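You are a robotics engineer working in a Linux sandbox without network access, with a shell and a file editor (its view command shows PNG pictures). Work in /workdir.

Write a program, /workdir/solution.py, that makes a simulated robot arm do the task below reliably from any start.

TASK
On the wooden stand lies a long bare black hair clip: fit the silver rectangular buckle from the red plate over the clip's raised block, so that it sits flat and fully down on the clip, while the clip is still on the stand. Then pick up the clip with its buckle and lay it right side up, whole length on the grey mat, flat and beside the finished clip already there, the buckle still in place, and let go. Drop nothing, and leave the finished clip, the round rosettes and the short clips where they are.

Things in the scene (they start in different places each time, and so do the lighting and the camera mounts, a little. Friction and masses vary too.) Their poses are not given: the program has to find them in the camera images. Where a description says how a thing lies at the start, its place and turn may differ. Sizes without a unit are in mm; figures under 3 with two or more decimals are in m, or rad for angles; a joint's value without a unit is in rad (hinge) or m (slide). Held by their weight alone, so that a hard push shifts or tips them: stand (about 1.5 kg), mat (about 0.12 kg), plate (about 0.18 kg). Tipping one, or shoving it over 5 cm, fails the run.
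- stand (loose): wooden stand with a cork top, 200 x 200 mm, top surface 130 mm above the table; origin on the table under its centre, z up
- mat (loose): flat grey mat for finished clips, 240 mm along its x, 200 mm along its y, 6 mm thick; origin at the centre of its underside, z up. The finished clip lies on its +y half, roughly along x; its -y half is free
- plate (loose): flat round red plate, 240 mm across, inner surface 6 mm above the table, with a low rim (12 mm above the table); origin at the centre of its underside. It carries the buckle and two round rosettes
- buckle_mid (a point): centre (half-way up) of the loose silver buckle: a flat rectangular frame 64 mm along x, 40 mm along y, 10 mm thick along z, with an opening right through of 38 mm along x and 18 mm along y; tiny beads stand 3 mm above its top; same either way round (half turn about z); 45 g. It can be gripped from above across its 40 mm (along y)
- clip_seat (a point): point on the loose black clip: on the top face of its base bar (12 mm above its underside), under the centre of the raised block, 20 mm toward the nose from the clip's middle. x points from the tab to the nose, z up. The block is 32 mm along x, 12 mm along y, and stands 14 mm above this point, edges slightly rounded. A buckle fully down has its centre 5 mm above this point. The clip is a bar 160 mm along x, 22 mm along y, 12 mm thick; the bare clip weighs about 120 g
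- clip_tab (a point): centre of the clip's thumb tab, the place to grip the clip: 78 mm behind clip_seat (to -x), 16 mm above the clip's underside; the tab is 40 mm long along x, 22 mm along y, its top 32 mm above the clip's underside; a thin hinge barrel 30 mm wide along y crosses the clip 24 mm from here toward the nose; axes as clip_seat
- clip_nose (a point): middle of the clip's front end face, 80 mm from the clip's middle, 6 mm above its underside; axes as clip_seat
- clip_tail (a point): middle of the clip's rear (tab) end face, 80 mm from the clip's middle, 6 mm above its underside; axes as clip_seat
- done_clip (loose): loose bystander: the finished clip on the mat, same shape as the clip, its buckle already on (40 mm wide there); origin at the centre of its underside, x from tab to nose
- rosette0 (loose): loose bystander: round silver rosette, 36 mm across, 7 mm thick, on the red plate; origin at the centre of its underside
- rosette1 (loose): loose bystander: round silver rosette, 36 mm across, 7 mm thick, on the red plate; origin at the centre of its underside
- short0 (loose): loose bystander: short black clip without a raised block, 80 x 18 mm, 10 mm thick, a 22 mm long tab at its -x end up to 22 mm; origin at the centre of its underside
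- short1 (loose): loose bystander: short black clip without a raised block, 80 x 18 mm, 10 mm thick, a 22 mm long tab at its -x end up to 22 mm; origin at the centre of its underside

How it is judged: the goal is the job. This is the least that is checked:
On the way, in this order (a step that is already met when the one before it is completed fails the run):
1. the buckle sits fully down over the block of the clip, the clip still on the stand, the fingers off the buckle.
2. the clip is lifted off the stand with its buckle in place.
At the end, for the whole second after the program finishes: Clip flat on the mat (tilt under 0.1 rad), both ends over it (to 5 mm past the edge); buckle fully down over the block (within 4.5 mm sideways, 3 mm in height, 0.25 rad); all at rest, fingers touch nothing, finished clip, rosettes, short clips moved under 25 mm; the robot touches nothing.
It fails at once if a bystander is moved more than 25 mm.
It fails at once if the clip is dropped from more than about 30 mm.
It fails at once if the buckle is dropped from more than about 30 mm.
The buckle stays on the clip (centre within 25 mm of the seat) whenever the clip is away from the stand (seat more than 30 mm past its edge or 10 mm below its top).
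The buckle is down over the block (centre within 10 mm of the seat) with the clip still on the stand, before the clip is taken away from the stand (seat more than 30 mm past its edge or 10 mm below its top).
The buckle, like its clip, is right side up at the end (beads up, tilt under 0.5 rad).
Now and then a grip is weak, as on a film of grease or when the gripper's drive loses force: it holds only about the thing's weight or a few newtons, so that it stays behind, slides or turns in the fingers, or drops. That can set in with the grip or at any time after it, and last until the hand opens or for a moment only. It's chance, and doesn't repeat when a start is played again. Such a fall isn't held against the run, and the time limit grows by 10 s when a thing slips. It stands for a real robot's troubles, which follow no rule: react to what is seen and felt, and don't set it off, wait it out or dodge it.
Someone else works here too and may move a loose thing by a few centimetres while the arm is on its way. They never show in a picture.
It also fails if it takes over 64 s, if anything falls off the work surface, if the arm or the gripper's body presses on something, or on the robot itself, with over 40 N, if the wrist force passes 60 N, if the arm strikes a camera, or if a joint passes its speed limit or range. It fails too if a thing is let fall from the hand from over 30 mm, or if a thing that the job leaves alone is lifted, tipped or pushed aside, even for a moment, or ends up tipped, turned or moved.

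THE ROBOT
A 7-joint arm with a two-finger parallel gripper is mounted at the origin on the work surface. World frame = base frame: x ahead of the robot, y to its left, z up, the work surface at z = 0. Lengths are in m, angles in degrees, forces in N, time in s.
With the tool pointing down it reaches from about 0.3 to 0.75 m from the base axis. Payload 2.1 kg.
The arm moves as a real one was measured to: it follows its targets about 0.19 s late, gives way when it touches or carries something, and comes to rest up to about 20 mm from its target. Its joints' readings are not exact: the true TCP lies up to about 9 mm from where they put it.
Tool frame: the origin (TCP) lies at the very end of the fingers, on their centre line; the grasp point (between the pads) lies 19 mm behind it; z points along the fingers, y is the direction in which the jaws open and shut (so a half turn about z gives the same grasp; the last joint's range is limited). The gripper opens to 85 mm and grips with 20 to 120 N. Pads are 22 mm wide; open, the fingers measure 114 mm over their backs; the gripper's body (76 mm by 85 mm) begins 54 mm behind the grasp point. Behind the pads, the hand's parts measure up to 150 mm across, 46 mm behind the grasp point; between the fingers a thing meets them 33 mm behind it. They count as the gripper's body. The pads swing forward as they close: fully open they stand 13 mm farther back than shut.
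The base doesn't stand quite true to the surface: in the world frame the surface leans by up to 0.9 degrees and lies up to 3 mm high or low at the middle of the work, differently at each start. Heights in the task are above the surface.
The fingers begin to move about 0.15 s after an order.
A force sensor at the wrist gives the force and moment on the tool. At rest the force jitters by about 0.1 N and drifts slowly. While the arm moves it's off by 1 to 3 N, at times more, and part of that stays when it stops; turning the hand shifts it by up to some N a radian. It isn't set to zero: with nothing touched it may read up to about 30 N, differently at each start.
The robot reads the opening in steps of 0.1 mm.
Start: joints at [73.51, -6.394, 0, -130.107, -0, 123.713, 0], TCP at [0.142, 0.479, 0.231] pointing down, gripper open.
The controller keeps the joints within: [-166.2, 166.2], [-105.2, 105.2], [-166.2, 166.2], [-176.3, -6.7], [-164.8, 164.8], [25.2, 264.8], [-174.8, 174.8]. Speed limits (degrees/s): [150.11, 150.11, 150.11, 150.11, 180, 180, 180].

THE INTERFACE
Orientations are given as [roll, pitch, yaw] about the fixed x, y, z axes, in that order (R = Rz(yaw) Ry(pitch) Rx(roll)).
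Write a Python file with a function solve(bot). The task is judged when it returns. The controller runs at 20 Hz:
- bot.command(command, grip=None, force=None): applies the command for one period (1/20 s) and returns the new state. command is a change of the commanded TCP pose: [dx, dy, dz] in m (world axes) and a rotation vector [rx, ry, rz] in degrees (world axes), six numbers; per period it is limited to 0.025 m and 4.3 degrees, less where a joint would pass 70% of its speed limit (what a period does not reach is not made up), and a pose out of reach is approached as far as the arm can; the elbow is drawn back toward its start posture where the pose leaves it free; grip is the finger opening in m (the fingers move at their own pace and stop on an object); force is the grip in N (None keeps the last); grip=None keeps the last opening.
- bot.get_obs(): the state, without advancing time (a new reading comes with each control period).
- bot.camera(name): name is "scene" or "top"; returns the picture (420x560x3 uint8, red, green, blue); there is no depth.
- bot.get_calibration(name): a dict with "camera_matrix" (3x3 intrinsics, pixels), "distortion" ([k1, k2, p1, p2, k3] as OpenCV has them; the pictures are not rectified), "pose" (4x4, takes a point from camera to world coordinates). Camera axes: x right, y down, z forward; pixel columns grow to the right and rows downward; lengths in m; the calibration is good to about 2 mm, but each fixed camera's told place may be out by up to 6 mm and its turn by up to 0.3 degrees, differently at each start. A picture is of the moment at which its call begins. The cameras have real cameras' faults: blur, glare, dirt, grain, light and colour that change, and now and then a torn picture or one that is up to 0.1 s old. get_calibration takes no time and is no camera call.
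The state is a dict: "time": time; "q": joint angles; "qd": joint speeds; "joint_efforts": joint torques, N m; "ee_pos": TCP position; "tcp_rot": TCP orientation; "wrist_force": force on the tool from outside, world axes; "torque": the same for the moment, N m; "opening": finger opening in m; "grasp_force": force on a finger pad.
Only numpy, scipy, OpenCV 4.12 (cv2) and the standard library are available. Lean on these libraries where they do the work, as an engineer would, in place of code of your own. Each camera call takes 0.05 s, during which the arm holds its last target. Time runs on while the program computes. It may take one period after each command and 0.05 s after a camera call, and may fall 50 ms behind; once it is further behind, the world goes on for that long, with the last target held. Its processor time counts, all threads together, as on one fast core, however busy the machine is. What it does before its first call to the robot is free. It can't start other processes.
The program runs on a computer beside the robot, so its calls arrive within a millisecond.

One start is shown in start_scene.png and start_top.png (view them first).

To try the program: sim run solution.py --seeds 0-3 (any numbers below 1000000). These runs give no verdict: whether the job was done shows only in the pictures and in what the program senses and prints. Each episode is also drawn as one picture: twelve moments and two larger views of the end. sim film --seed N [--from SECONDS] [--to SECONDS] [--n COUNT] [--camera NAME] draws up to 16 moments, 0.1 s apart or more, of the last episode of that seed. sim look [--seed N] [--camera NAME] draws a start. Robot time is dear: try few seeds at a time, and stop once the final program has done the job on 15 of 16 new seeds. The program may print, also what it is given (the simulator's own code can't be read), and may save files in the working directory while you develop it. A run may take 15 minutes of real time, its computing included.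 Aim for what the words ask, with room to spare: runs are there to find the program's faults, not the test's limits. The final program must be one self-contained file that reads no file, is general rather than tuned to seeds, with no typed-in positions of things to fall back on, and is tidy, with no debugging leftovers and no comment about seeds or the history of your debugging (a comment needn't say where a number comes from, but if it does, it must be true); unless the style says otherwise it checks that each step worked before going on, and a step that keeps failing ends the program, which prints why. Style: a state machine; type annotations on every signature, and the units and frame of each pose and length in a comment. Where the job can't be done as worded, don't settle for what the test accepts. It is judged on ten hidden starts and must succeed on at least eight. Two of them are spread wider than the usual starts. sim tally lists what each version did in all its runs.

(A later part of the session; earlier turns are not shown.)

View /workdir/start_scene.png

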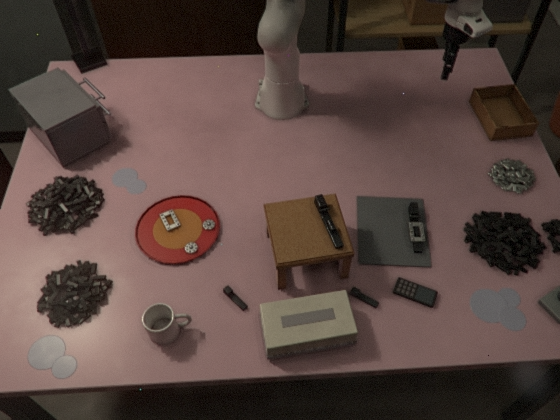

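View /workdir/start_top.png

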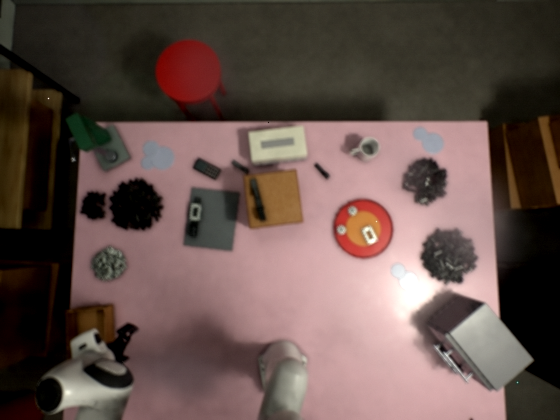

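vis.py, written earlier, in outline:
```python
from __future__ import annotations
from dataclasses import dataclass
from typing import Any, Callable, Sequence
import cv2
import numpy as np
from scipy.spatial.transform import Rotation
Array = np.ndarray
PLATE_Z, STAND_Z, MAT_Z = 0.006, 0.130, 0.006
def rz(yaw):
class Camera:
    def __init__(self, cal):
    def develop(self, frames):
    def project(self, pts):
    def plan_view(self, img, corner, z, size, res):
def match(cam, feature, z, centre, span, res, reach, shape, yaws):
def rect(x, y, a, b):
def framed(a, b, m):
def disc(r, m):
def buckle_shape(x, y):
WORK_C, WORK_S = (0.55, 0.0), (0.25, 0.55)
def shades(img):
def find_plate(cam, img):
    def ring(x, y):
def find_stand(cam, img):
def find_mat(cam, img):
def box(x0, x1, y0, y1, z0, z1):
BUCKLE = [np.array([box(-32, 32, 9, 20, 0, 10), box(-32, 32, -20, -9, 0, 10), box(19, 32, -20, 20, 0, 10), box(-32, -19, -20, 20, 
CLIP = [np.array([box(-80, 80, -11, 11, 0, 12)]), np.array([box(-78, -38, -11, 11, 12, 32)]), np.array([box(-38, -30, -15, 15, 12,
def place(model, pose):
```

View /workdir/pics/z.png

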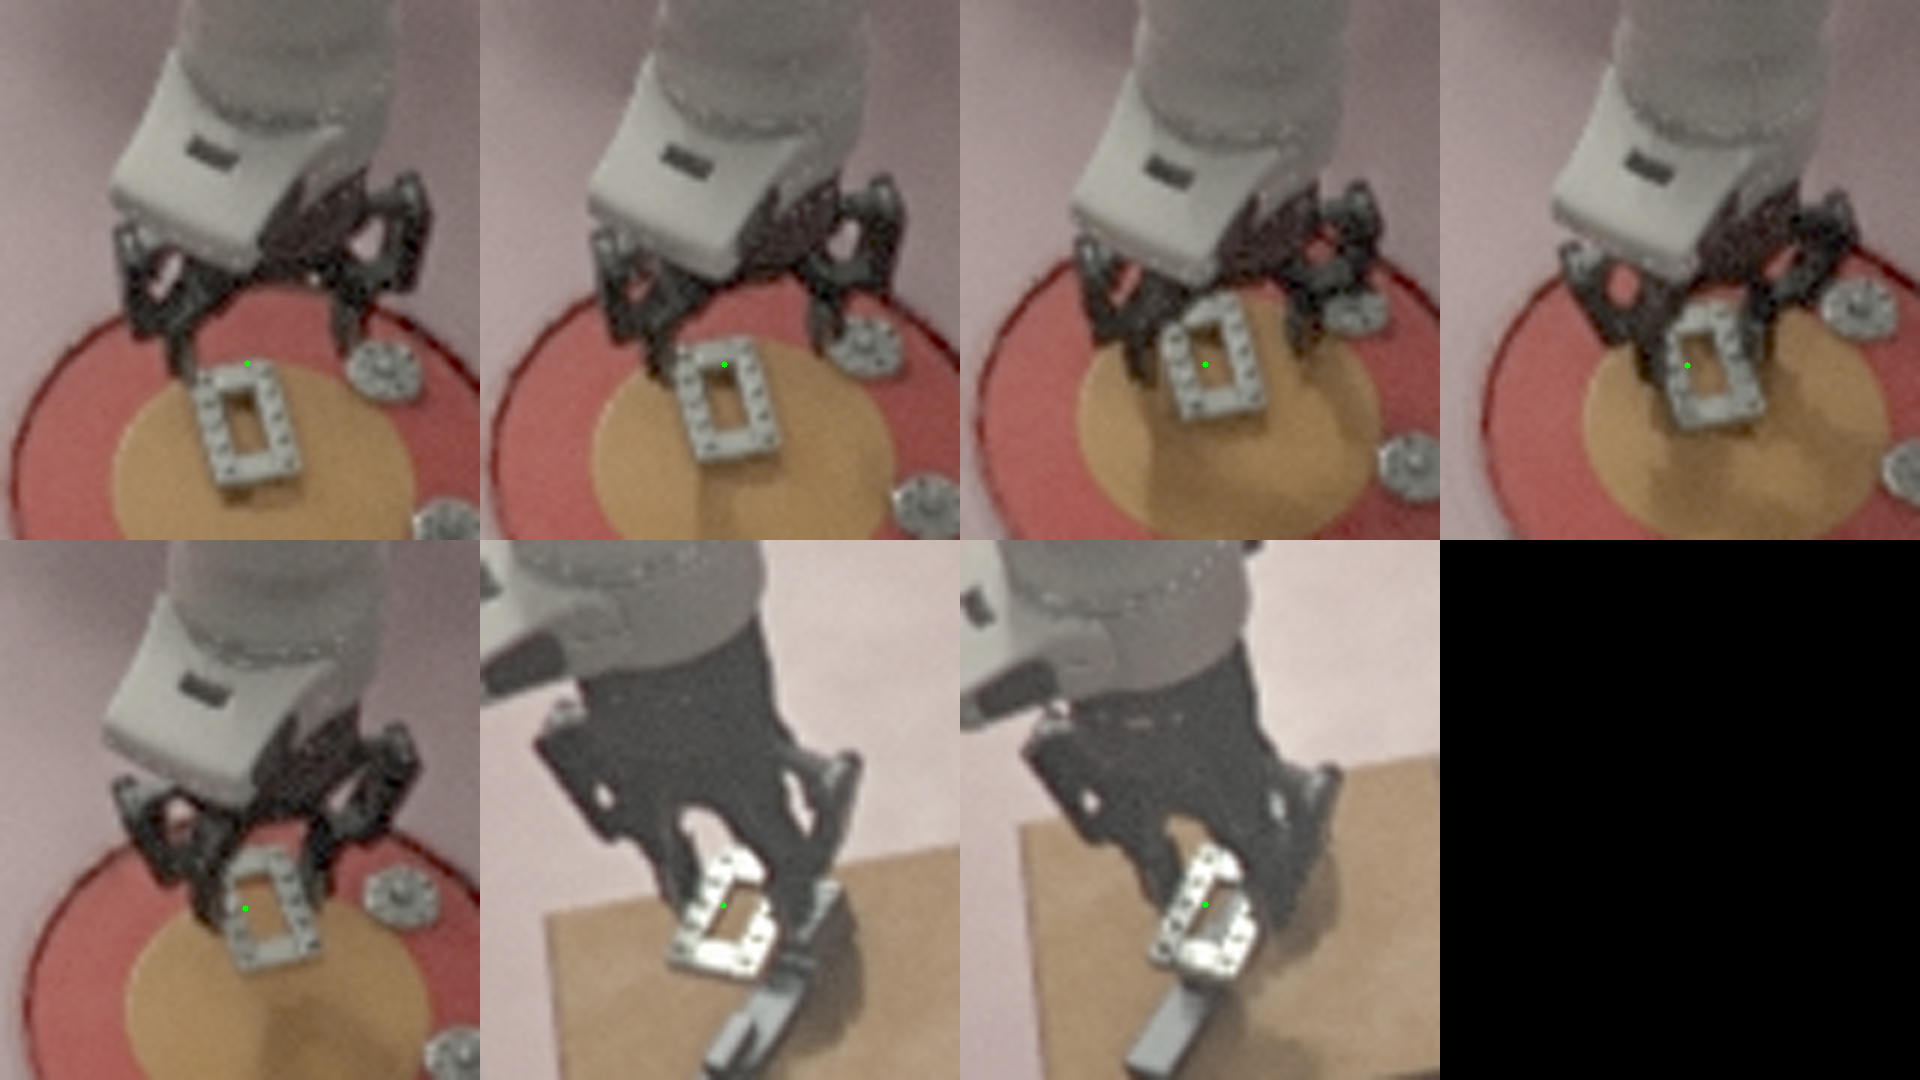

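```bash
cd /workdir; cat > fit.py <<'E'
from vis import *
from scipy.optimize import least_squares
SS=4
def frustum(lo, hi):
    (x0,x1,y0,y1,z0),(X0,X1,Y0,Y1,z1)=lo,hi
    return np.vstack([box(x0,x1,y0,y1,z0,z0)[:4], box(X0,X1,Y0,Y1,z1,z1)[:4]])
def setback(opening):
    s=(opening/2-.0059)/.057
    return .057*(.995-np.sqrt(1-s*s))
def hand_model(opening):
    w,b=opening*500,setback(opening)*1000
    pad=box(-11,11,w,w+7.5,b,b+38)
    link=frustum((-8,8,w+4,w+10,b+24),(-14,14,w,w+26,b+48))
    knuckle=frustum((-18,18,w-2,w+34,b+48),(-18,18,0,w*.3+62,105))
    flip=np.array([1,-1,1])
    body=np.array([box(-38,38,-43,43,73,160),box(-50,50,-50,50,160,300)])
    knob=box(0,92,-30,30,165,215)@rz(-np.pi/4).T
    return [np.array([pad,link]),np.array([pad*flip,link*flip]),np.array([knuckle,knuckle*flip,*body,knob])]
def hand_parts(o, shift):
    R=Rotation.from_euler('xyz',o['tcp_rot'],degrees=True).as_matrix()@np.diag([1,-1,-1])
    return [p@R.T+o['ee_pos']+shift for p in hand_model(o['opening'])]

def paint(cam, parts, origin, size):
    lab=np.zeros((size[1]*SS,size[0]*SS),np.uint8)
    for k,part in enumerate(parts):
        px=np.rint(((cam.project(part)-origin+.5)*SS-.5)*16).astype(np.int32)
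        for b in px: cv2.fillConvexPoly(lab,cv2.convexHull(b),2*k+1,shift=4)
        for b in px: cv2.fillConvexPoly(lab,b[4:],2*k+2,shift=4)
    return lab
def shrink(mask,size):
    return cv2.resize(mask,size,interpolation=cv2.INTER_AREA)
def grow(mask,r):
    return cv2.dilate(mask.astype(np.uint8),cv2.getStructuringElement(cv2.MORPH_ELLIPSE,(2*r+1,2*r+1)))>0
def fit(cam, feature, build, x0, steps, hidden=(), behind=(), passes=2):
    x=np.array(x0,float); steps=np.array(steps)
    px=cam.project(np.concatenate(build(x))).reshape(-1,2)
    origin=np.maximum(np.floor(px.min(0)).astype(int)-9,0)
    end=np.minimum(np.ceil(px.max(0)).astype(int)+10,feature.shape[1::-1])
    size=tuple(int(v) for v in end-origin)
    seen=feature[origin[1]:end[1],origin[0]:end[0]].reshape(size[1],size[0],-1)
    def outline(parts):
        return shrink(cv2.compare(paint(cam,parts,origin,size),0,cv2.CMP_GT),size)>127
    blind=grow(outline(hidden),1)
    for _ in range(passes):
        shape=outline(build(x))
        band=grow(shape,4)&~blind
        free=(~grow(shape|outline(behind)|blind,2)).astype(np.float32)
        sm=lambda a: (cv2.GaussianBlur(a,(0,0),2.0)+1e-3*cv2.GaussianBlur(a,(0,0),8.0)).reshape(size[1],size[0],-1)
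        ground=(sm(seen*free[...,None])/(sm(free)+1e-12))[band]
        target=seen[band]-ground
        def residual(u):
            parts=[*behind,*build(x+u*steps)]
            lab=paint(cam,parts,origin,size)
            cover=np.stack([cv2.GaussianBlur(shrink(cv2.compare(lab,k+1,cv2.CMP_EQ),size),(5,5),.7)[band] for k in range(2*len(parts))],1)/255
            rest=target+cover.sum(1,keepdims=True)*ground
            col=np.linalg.solve(cover.T@cover+1e-3*np.eye(cover.shape[1]),cover.T@rest)
            return (rest-cover@col).ravel()
        def jac(u):
            return np.stack([residual(u+e)-residual(u-e) for e in np.eye(len(u))],1)/2
        r=least_squares(lambda v:residual(v-5),np.full(len(x),5.),lambda v:jac(v-5),loss='soft_l1',f_scale=10,max_nfev=5,xtol=.01)
        x=x+(r.x-5)*steps
    return x, 1-np.mean(r.fun**2)/np.mean(target**2)
def overlay(cam,img,parts,c,z=6,h=42,w=42):
    x,y=np.int32(cam.project(np.array(c[:3])))
    o=cv2.resize((255*(np.clip(img[y-h:y+h,x-w:x+w,::-1],0,255)/255)**.6).astype('uint8'),None,fx=z,fy=z,interpolation=cv2.INTER_CUBIC)
    lab=paint(cam,parts,np.array([x-w,y-h]),(2*w,2*h)); lab=cv2.resize(lab,o.shape[1::-1],interpolation=cv2.INTER_NEAREST)
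    e=(lab!=np.roll(lab,1,0))|(lab!=np.roll(lab,1,1)); o[e]=o[e]*.5+np.array([0,127,0]); return o
E
cat > t2.py <<'E'
from fit import *
import pickle,time
np.set_printoptions(precision=1,suppress=True,linewidth=200)
T=[]
U=np.array([1e3,1e3,57.3])
for s in range(14):
  d=pickle.load(open(f'data/s{s}.pkl','rb')); cam=Camera(d['scene_cal'])
  for h in (0,3):
    img=cam.develop(d['scene'][h:h+3]); R,G,B=cv2.split(img)
    p,sp=find_plate(cam,img); st,ss=find_stand(cam,img)
    b,sb=match(cam,B,.016,p,(.085,.085),.002,.046,buckle_shape,np.radians(np.arange(-90,90,7.5)))
    c,sc=match(cam,B-R,.144,st,(.07,.07),.003,.095,framed(.165,.026,.01),np.radians(np.arange(-90,90,5)))
    F=np.dstack([B,(R-B)*.5]); t=time.time()
    bb=lambda x:place(BUCKLE,np.array([x[0],x[1],.006,x[2]]))
    xb,qb=fit(cam,F,bb,b[[0,1,3]],[.001,.001,.03]); t1=time.time()-t
    F=np.dstack([G*.5,(R-B)])
    cc=lambda x:place(CLIP,np.array([x[0],x[1],.13,x[2]]))
    xc,qc=fit(cam,F,cc,c[[0,1,3]],[.001,.001,.015]); t2=time.time()-t-t1
    xd,qd=fit(cam,F,cc,c[[0,1,3]]+[0,0,np.pi],[.001,.001,.015])
    print(s,xb*U,f'{qb:.2f} {t1:.2f}',xc*U,f'{qc:.2f} {qd:.2f} {t2:.2f}',(xc-c[[0,1,3]])*U)
  if s<12:T.append(overlay(cam,img,cc(xc),[*xc[:2],.14],5)); 
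  if s<4:T.append(overlay(cam,img,bb(xb),[*xb[:2],.01],10,21,21))
cv2.imwrite('pics/z.png',np.vstack([np.hstack(T[i:i+4]) for i in range(0,16,4)]))
d=pickle.load(open('data/e1.pkl','rb')); cam=Camera(d['cal']); T=[]
for tag,fr,o in d['shots'][1:]:
  img=cam.develop(fr); R,G,B=cv2.split(img)
  x=np.array([0,.008])
  x,q=fit(cam,R,lambda x:hand_parts(o,[*x,0])[:2],x,[.001,.001],hidden=hand_parts(o,[*x,0])[2:])
  print(tag,x*1e3,q)
  T.append(overlay(cam,img,hand_parts(o,[*x,0]),o['ee_pos']+[0,0,.08],6))
T.append(T[0]*0);cv2.imwrite('pics/z2.png',np.vstack([np.hstack(T[i:i+4]) for i in range(0,8,4)]))
E
python3 t2.py
```

View /workdir/pics/z.png

View /workdir/pics/z2.png

```text
0 [577.1  99.1   4.5] 0.92 0.03 [ 454.7 -265.6  -25.1] 0.92 0.78 0.10 [ 5.7 -2.6 -5.1]
0 [577.1  99.1   4.4] 0.92 0.02 [ 454.8 -265.6  -25.1] 0.92 0.78 0.06 [ 5.8 -2.6 -5.1]
1 [423.3 -47.2  24.8] 0.91 0.01 [448.5 320.9  24.8] 0.96 0.90 0.06 [-3.5  1.9 -0.2]
1 [423.1 -47.1  24.9] 0.91 0.01 [448.  321.1  25.1] 0.96 0.90 0.07 [-4.   2.1  0.1]
2 [480.8 337.5 -41.7] 0.92 0.03 [ 545.  -106.2   36.3] 0.90 0.88 0.10 [3.  3.8 1.3]
2 [480.8 337.5 -41.5] 0.92 0.02 [ 544.5 -106.3   36.3] 0.90 0.88 0.12 [2.5 3.7 1.3]
3 [485.7 -85.3 -27. ] 0.89 0.02 [ 402.  -347.6  -17.8] 0.94 0.89 0.09 [-5.   2.4 -2.8]
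3 [485.7 -85.3 -27.1] 0.89 0.02 [ 402.  -347.6  -17.8] 0.94 0.89 0.08 [-5.   2.4 -2.8]
4 [527.6 223.8  81.5] 0.91 0.02 [484.7  16.5  35.8] 0.94 0.89 0.08 [2.7 3.5 0.8]
4 [527.6 223.8  81.4] 0.91 0.02 [485.   16.8  36. ] 0.94 0.90 0.08 [-3.   0.8  1. ]
5 [ 427.4 -252.3   38. ] 0.90 0.02 [525.8 301.  -13.6] 0.96 0.94 0.06 [-1.2 -0.   1.4]
5 [ 427.3 -252.3   37.9] 0.90 0.02 [525.4 301.  -13.4] 0.96 0.94 0.08 [-1.6  0.   1.6]
6 [ 498.  -325.2   13.3] 0.90 0.02 [532.9 345.5 -28.7] 0.97 0.95 0.12 [-6.1  2.5  1.3]
6 [ 498.  -325.2   13.4] 0.90 0.02 [533.  345.5 -28.7] 0.97 0.95 0.11 [-6.   2.5  1.3]
7 [409.7  70.9 -54.8] 0.89 0.03 [439.8 415.3  41.4] 0.96 0.89 0.14 [-3.2  3.3  1.4]
7 [409.6  70.8 -54.7] 0.89 0.02 [440.  415.2  41.4] 0.96 0.89 0.15 [-3.   3.2  1.4]
8 [ 469.  -308.   -89.2] 0.91 0.02 [559.9   1.9 -17.1] 0.97 0.94 0.08 [-3.1  0.9 -2.1]
8 [ 469.  -307.9  -89.3] 0.91 0.02 [560.1   1.9 -17.1] 0.97 0.94 0.07 [-2.9  0.9 -2.1]
9 [415.4  60.5  74.7] 0.90 0.02 [505.8 360.6  23.2] 0.96 0.89 0.09 [-3.2 -0.4  3.2]
9 [415.4  60.5  74.8] 0.90 0.02 [505.8 360.6  23.2] 0.96 0.89 0.09 [-3.2 -0.4  3.2]
10 [540.8  15.2  78.3] 0.94 0.02 [410.8 364.1 -38.4] 0.97 0.93 0.08 [-8.2  6.1 -3.4]
10 [540.8  15.2  78.3] 0.93 0.03 [410.9 364.  -38.4] 0.96 0.93 0.08 [-8.1  6.  -3.4]
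11 [ 425.2 -376.3  -47.7] 0.88 0.03 [546.5 -22.    7.5] 0.96 0.94 0.08 [1.5 1.  2.5]
11 [ 425.1 -376.2  -47.2] 0.88 0.02 [546.5 -22.    7.5] 0.96 0.94 0.09 [1.5 1.  2.5]
12 [567.1  79.5 -60.7] 0.92 0.02 [458.  355.7  -8.5] 0.96 0.93 0.07 [-0.   0.7  1.5]
12 [567.2  79.5 -60.5] 0.92 0.02 [458.4 355.6  -8.4] 0.96 0.93 0.07 [-2.6  0.6  1.6]
13 [571.9 -93.  -48.5] 0.92 0.02 [476.4 364.4  -2.8] 0.97 0.93 0.05 [-2.6  0.4  2.2]
13 [571.8 -93.1 -48. ] 0.92 0.02 [476.4 364.3  -2.8] 0.97 0.93 0.06 [-2.6  0.3  2.2]
hover [-1.5  4.9] 0.8360082564864817
low [-0.3  4.6] 0.807444287198557
touch [4.8 5.8] 0.8559677317908403
closed [5.6 6.2] 0.7891759018680297
lifted [0.6 5.4] 0.8402974513214557
over [0.9 7.1] 0.7215621897511093
near [0.6 6.7] 0.7073984823349101
```

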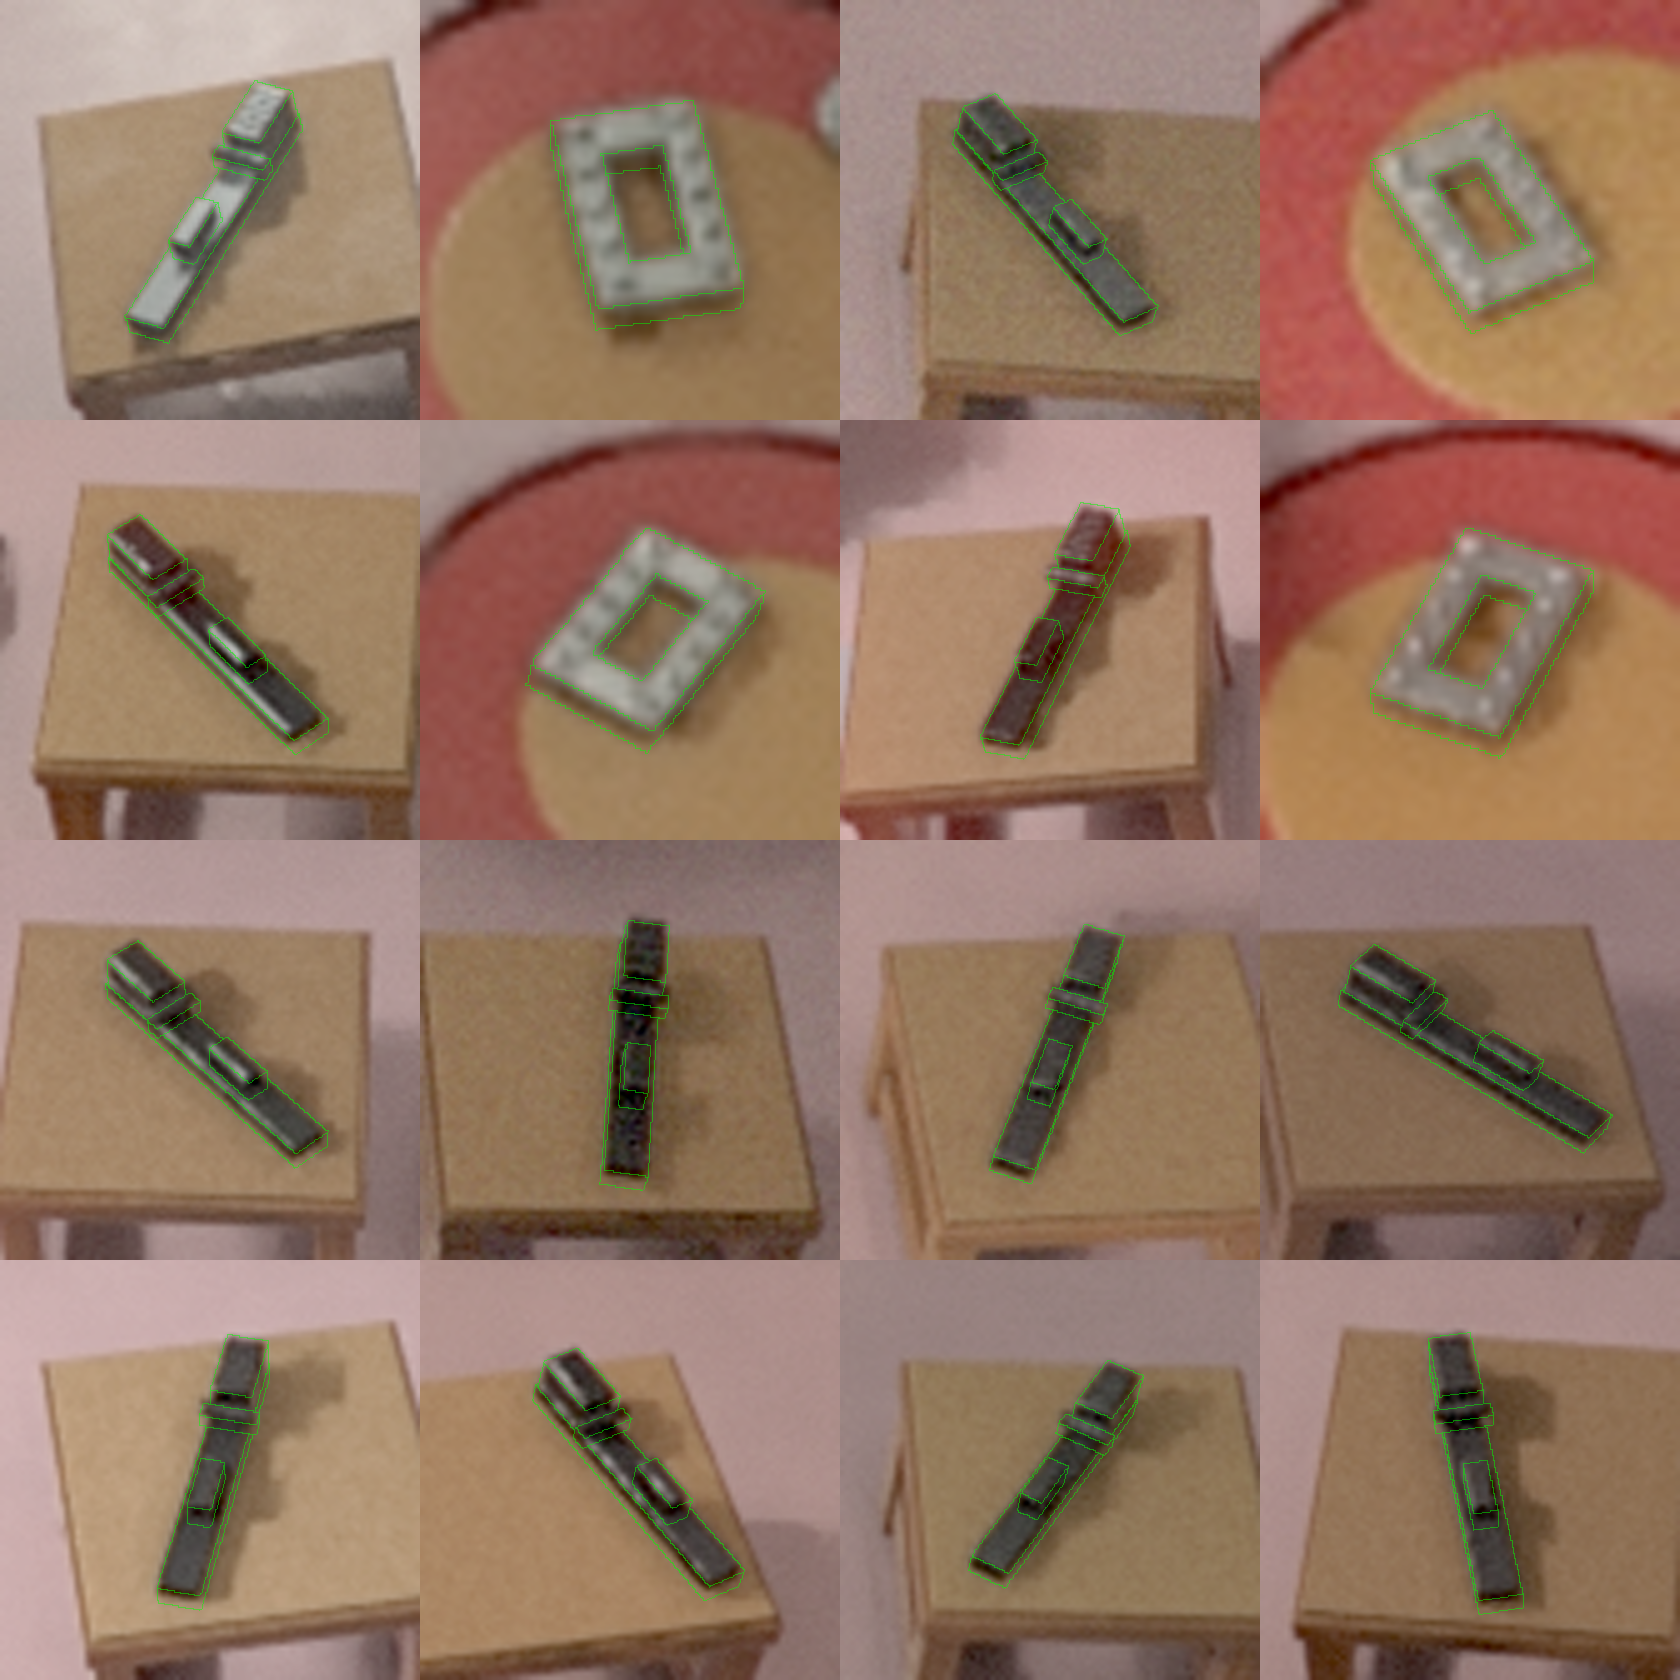

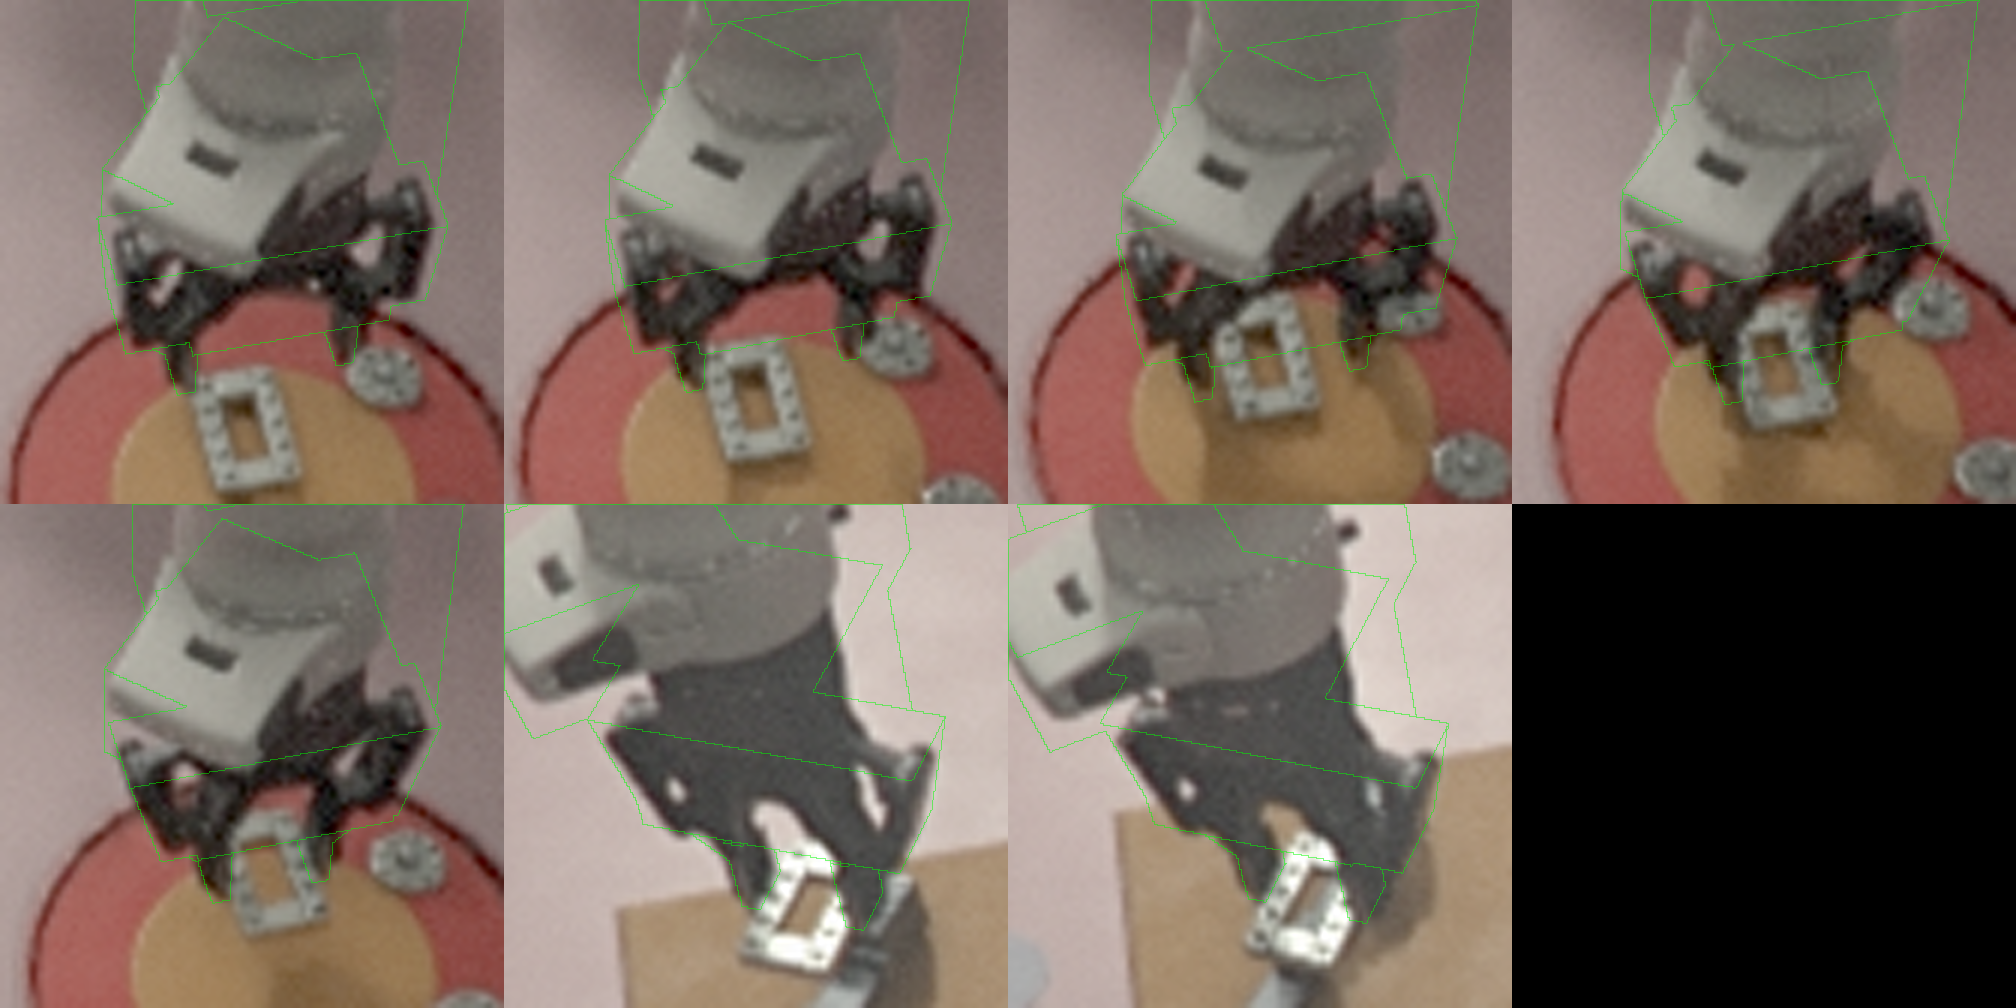

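```bash
cd /workdir; cat > t3.py <<'E'
from fit import *
import pickle,time
T=[]
for s in (0,7,11,13,4,9):
    d=pickle.load(open(f'data/s{s}.pkl','rb')); cam=Camera(d['scene_cal'])
    img=cv2.remap(np.mean(d['scene'],0).astype('float32'),*cam.maps,cv2.INTER_CUBIC); R,G,B=cv2.split(img)
    st,ss=find_stand(cam,img)
    c,sc=match(cam,B-R,.144,st,(.07,.07),.003,.095,framed(.165,.026,.01),np.radians(np.arange(-90,90,5)))
    F=np.dstack([G*.5,(R-B)])
    cc=lambda x:place(CLIP,np.array([x[0],x[1],.13,x[2]]))
    xc,qc=fit(cam,F,cc,c[[0,1,3]],[.001,.001,.015])
    x,y=np.int32(cam.project(np.array([*xc[:2],.14]))); z=12;h=34;w=27
    o=cv2.resize(np.clip(img[y-h:y+h,x-w:x+w,::-1]*1.8,0,255).astype('uint8'),None,fx=z,fy=z,interpolation=cv2.INTER_CUBIC)
    for p in cc(xc):
      for u in cam.project(p[0]): cv2.circle(o,tuple(np.int32((u-[x-w,y-h]+.5)*z)),2,(0,255,0),-1)
    T.append(o)
cv2.imwrite('pics/z.png',np.vstack([np.hstack(T[i:i+3]) for i in range(0,6,3)]))
E
python3 t3.py
```

View /workdir/pics/z.png

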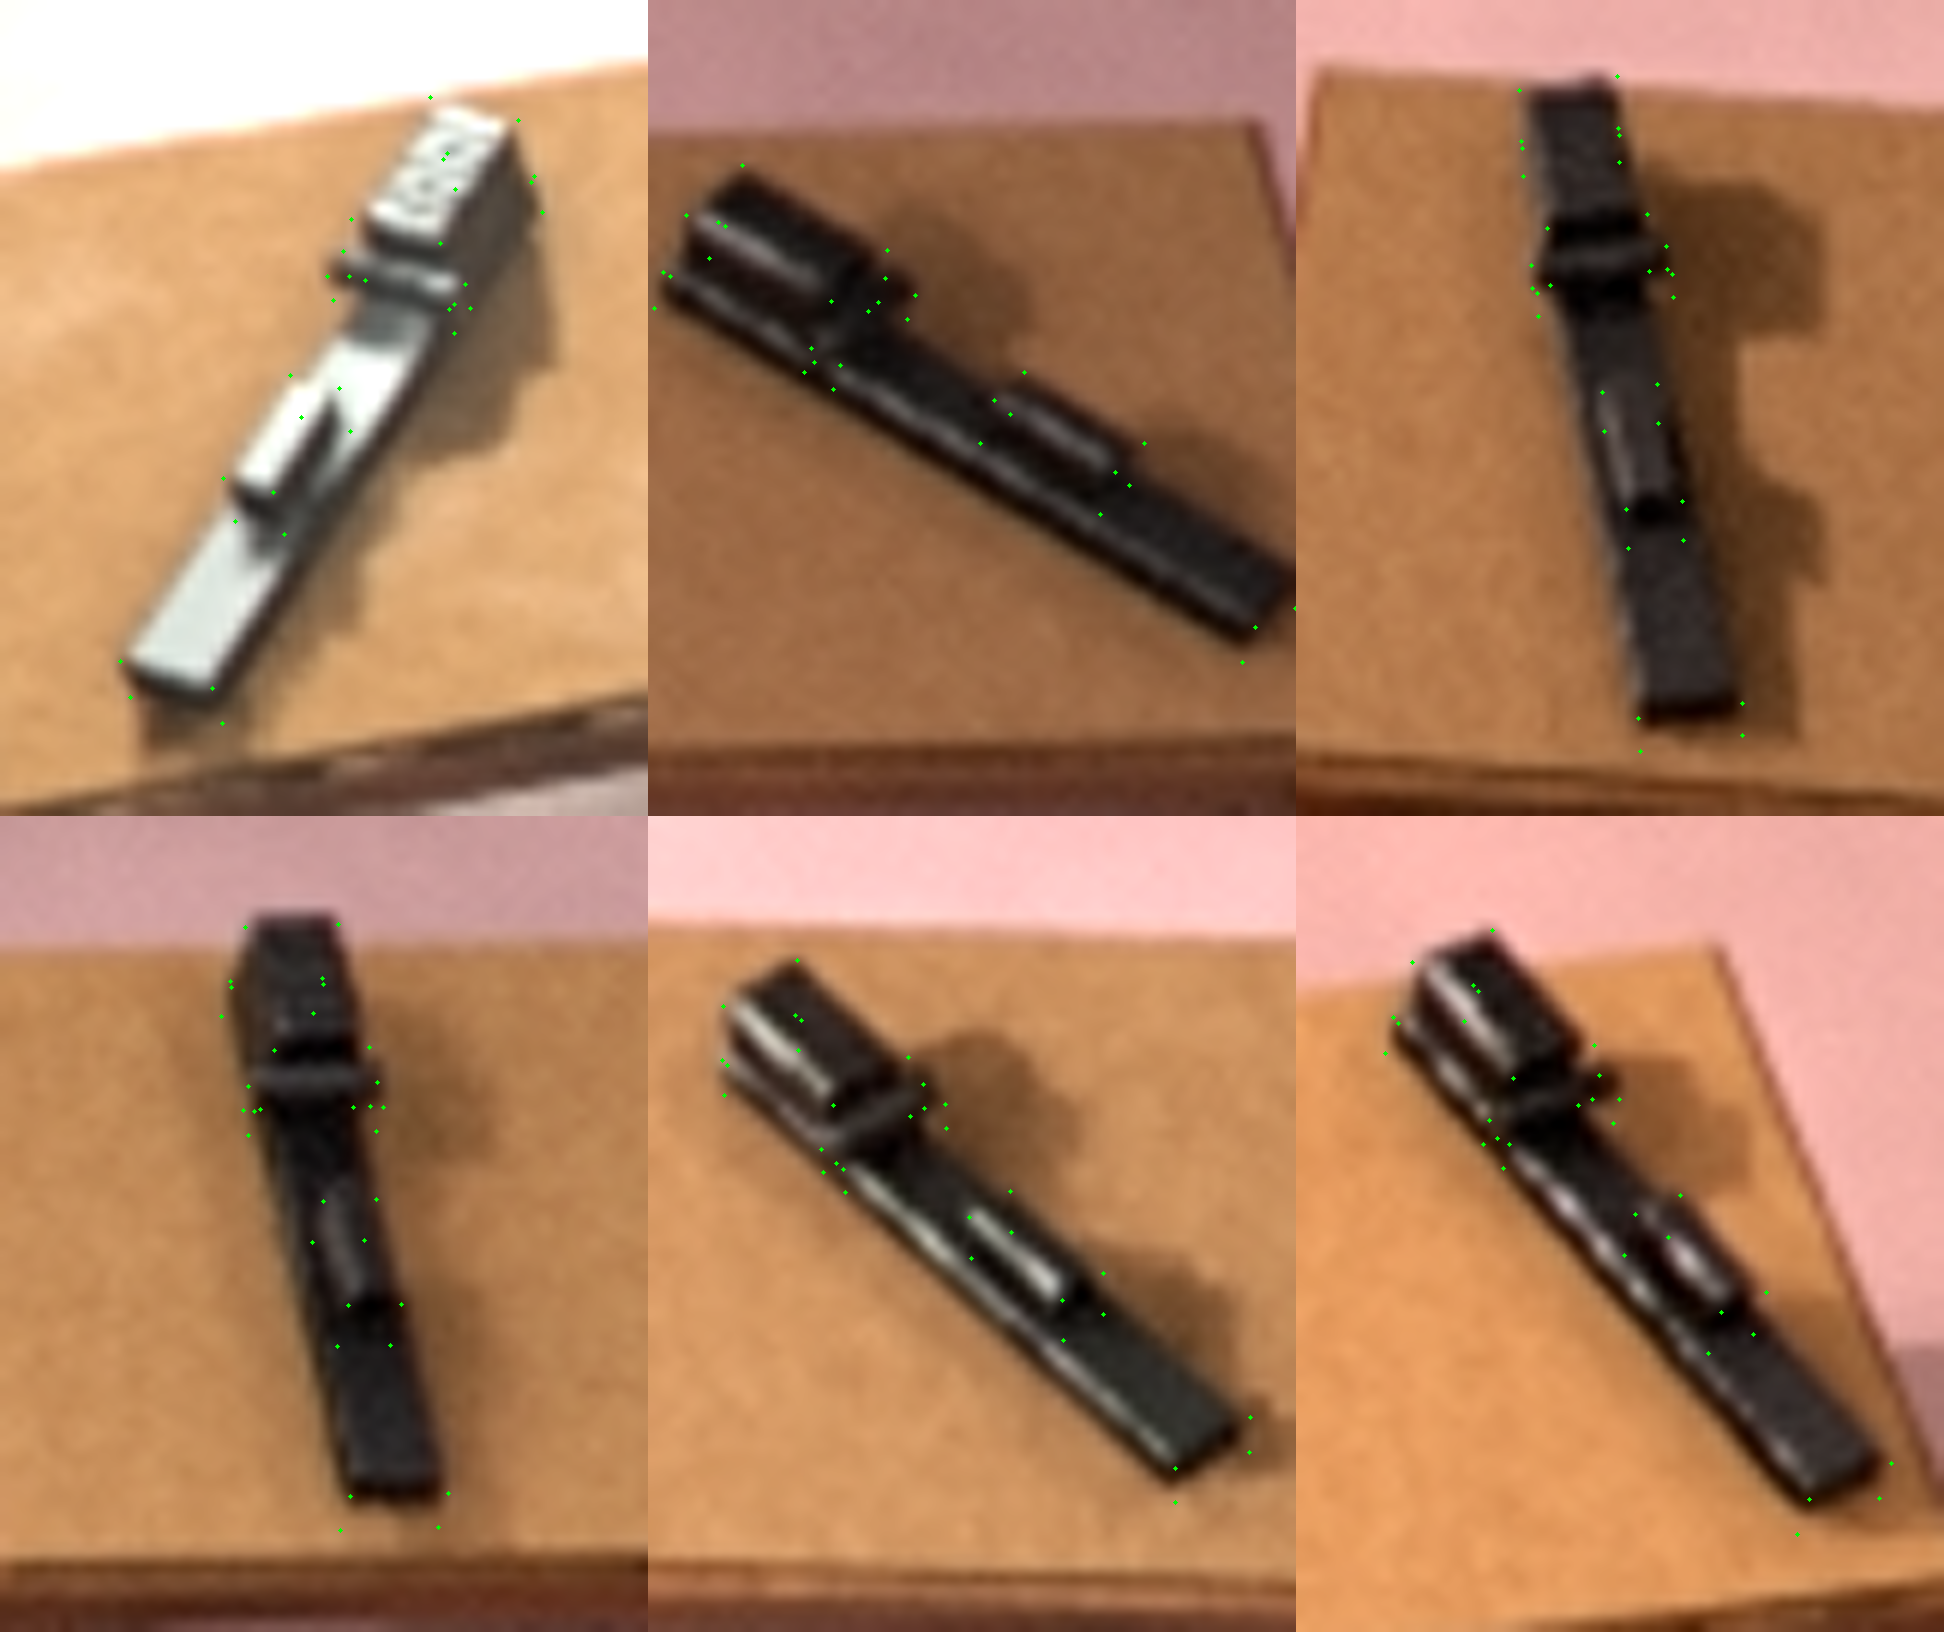

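```bash
cd /workdir; python3 - <<'E'
s=open('fit.py').read()
s=s.replace('''    for k,part in enumerate(parts):
        px=np.rint(((cam.project(part)-origin+.5)*SS-.5)*16).astype(np.int32)
        for b in px: cv2.fillConvexPoly(lab,cv2.convexHull(b),2*k+1,shift=4)
        for b in px: cv2.fillConvexPoly(lab,b[4:],2*k+2,shift=4)
''','''    for k,model in enumerate(parts):
      for part in model:
        px=np.rint(((cam.project(part)-origin+.5)*SS-.5)*16).astype(np.int32)
        for b in px: cv2.fillConvexPoly(lab,cv2.convexHull(b),2*k+1,shift=4)
        for b in px: cv2.fillConvexPoly(lab,b[-4:],2*k+2,shift=4)
''').replace("px=cam.project(np.concatenate(build(x))).reshape(-1,2)","px=cam.project(np.vstack([p.reshape(-1,3) for m in build(x) for p in m]))")
s+='''
def bevel(x0,x1,y0,y1,z0,z1,r,foot=True):
    f=r if foot else 0
    return np.vstack([box(x0+f,x1-f,y0+f,y1-f,z0,z0)[:4],box(x0,x1,y0,y1,z0+f,z1-r),box(x0+r,x1-r,y0+r,y1-r,z1,z1)[:4]])[None]
'''
open('fit.py','w').write(s)
E
cat > t4.py <<'E'
from fit import *
import pickle,time
from multiprocessing import Pool
np.set_printoptions(precision=1,suppress=True,linewidth=200)
def mk(p):
    r,rt,bz,bx,th,rb,w=p
    return [bevel(-80,80,-11+w,11-w,0,12,r),bevel(-78,-38,-11+w,11-w,12,th,rt,False),bevel(bx-4,bx+4,-15,15,bz-4,bz+4,2),bevel(4,36,-6,6,12,26,rb,False)]
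p0=np.array([2,2,22,-34,32,1.5,0.])
def one(a):
    s,g=a
    d=pickle.load(open(f'data/s{s}.pkl','rb')); cam=Camera(d['scene_cal'])
    img=cv2.remap(np.mean(d['scene'],0).astype('float32'),*cam.maps,cv2.INTER_CUBIC); R,G,B=cv2.split(img)
    st,ss=find_stand(cam,img)
    c,sc=match(cam,B-R,.144,st,(.07,.07),.003,.095,framed(.165,.026,.01),np.radians(np.arange(-90,90,5)))
    R,G,B=cv2.split(100*(np.maximum(img,0)/100)**g)
    F=np.dstack([G*.5,(R-B)])
    xc,q0=fit(cam,F,lambda x:[place(mk(p0),np.array([x[0],x[1],.13,x[2]]))],c[[0,1,3]],[.001,.001,.015])
    x,q=fit(cam,F,lambda x:[place(mk(x[3:]),np.array([x[0],x[1],.13,x[2]]))],[*xc,*p0],[.001,.001,.015]+[1]*7,passes=4)
    return [*(xc*[1e3,1e3,57.3]),*((x[:3]-xc)*[1e3,1e3,57.3]),*x[3:],q0*100,q*100]
for g in (1,2.2):
  r=np.array(Pool(4).map(one,[(s,g) for s in range(14)])); print(r); print(np.median(r,0))
E
OMP_NUM_THREADS=1 python3 t4.py
```

```text
[[ 456.4 -266.1  -25.3   -0.4    0.1    0.     1.7    2.7   18.3  -35.5   31.6    0.9   -0.3   92.9   93.6]
 [ 447.9  321.3   25.1   -1.2    0.1   -0.2   -0.3    1.    19.3  -33.4   30.3    0.2    0.5   96.1   96.8]
 [ 543.4 -106.2   36.5   -2.9   -0.9   -0.7   -0.3    5.7   21.5  -33.8   31.     2.     0.5   88.7   89.9]
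 [ 403.2 -348.6  -18.2   -0.4    3.2    0.2    4.7   13.2   25.5  -27.6   37.6   -2.2   -5.8   92.    94.4]
 [ 483.7   17.    36.    -2.1   -0.6   -0.5   -0.9    3.6   22.6  -34.    32.4    2.3    1.4   94.    94.5]
 [ 521.8  302.4  -13.3   -1.8    0.5   -0.2    0.2    5.4   17.2  -34.5   32.9    3.5    0.9   97.5   98. ]
 [ 533.6  345.   -28.8    1.9   -0.8   -0.     5.3    5.5   20.6  -34.8   37.4    0.6   -0.7   96.9   97.1]
 [ 439.3  415.6   41.5   -0.8    0.2   -0.4    1.5    2.3   20.2  -33.8   30.7    2.3   -0.2   96.4   96.7]
 [ 559.     1.7  -17.2   -1.8    0.2    0.1    1.8    3.2   17.5  -33.9   29.5    0.5    0.3   96.9   97.8]
 [ 504.8  361.4   23.3   -1.8    0.1   -0.4   -0.1    1.4   21.2  -33.1   30.3    3.     1.4   95.3   95.8]
 [ 411.2  363.2  -38.4   -1.     0.5    0.1    1.3    2.5   17.3  -36.2   31.2   -0.3    0.6   96.7   97. ]
 [ 544.9  -22.     7.6   -4.2   -0.1   -0.3   -1.2    2.7   19.   -30.8   27.3   -2.5    1.4   96.3   96.9]
 [ 451.4  357.7   -8.2   -1.3    0.5   -0.4    2.8    4.2   17.3  -34.    28.6    3.4    0.3   96.1   97.3]
 [ 472.4  365.7   -2.6   -2.6    0.6   -0.3   -0.1    2.6   18.1  -33.9   29.9    4.1    1.    97.3   97.7]]
[478.  311.9  -5.4  -1.6   0.1  -0.3   0.8   3.   19.2 -33.9  30.9   1.4   0.5  96.2  96.8]
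[[ 456.1 -266.   -25.3   -0.2    0.1   -0.     2.6    3.4   20.3  -32.8   32.2    1.4   -0.9   90.7   91.5]
 [ 447.8  320.5   24.6   -0.9    1.1    0.2   -1.9   -2.3   21.5  -30.9   28.6   -1.     1.1   96.2   97.5]
 [ 543.  -106.7   36.3   -2.5    0.    -0.2   -2.4    3.4   37.4  -26.3   31.2   -1.     0.9   92.8   93.7]
 [ 402.8 -349.2  -18.8    0.7    5.9   -0.1    4.7   16.6   31.2  -23.1   42.3   -4.9   -8.3   94.8   96.5]
 [ 484.    16.8   35.6   -2.2   -0.1    0.1   -2.5    2.6   32.6  -29.    33.8   -0.6    1.4   95.4   96.5]
 [ 522.3  302.1  -13.4   -2.2    1.1   -0.1   -1.4    2.2   13.6  -37.1   31.4    3.3    0.8   97.9   98.2]
 [ 533.7  344.4  -28.8   -1.8    3.3    0.4   -1.7    0.1   54.9   -0.3   29.2    0.8   -1.7   95.6   96.8]
 [ 439.5  415.    41.2   -0.7    0.6    0.    -0.9    3.6   22.8  -32.7   35.     0.5    0.6   97.1   98.4]
 [ 558.7    1.1  -17.6   -2.3    1.     0.7   -0.9    0.4   21.4  -31.    27.6    0.3    0.2   97.5   97.7]
 [ 504.8  361.3   23.    -1.1    0.3    0.2   -0.9    2.2   25.9  -30.7   33.3    1.9    1.    97.5   98. ]
 [ 410.8  362.8  -38.5   -1.4    2.1    0.6   -1.5    1.6   23.2  -30.2   31.8   -0.2    0.    97.3   97.6]
 [ 544.4  -22.5    7.2   -2.     0.9    0.5   -1.5    0.    10.3  -39.2   27.9    2.8    0.1   96.6   96.3]
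 [ 451.2  357.6   -8.3   -0.6    0.4   -0.2    2.2    3.7   19.6  -31.6   29.7    3.8   -0.5   96.9   97.8]
 [ 472.   365.5   -2.7   -2.     0.8   -0.2   -0.9    2.    21.2  -31.3   31.1    5.4    0.5   97.7   98.2]]
[478.  311.3  -5.5  -1.6   0.8   0.   -1.2   2.2  22.1 -30.9  31.3   0.6   0.3  96.8  97.5]
```

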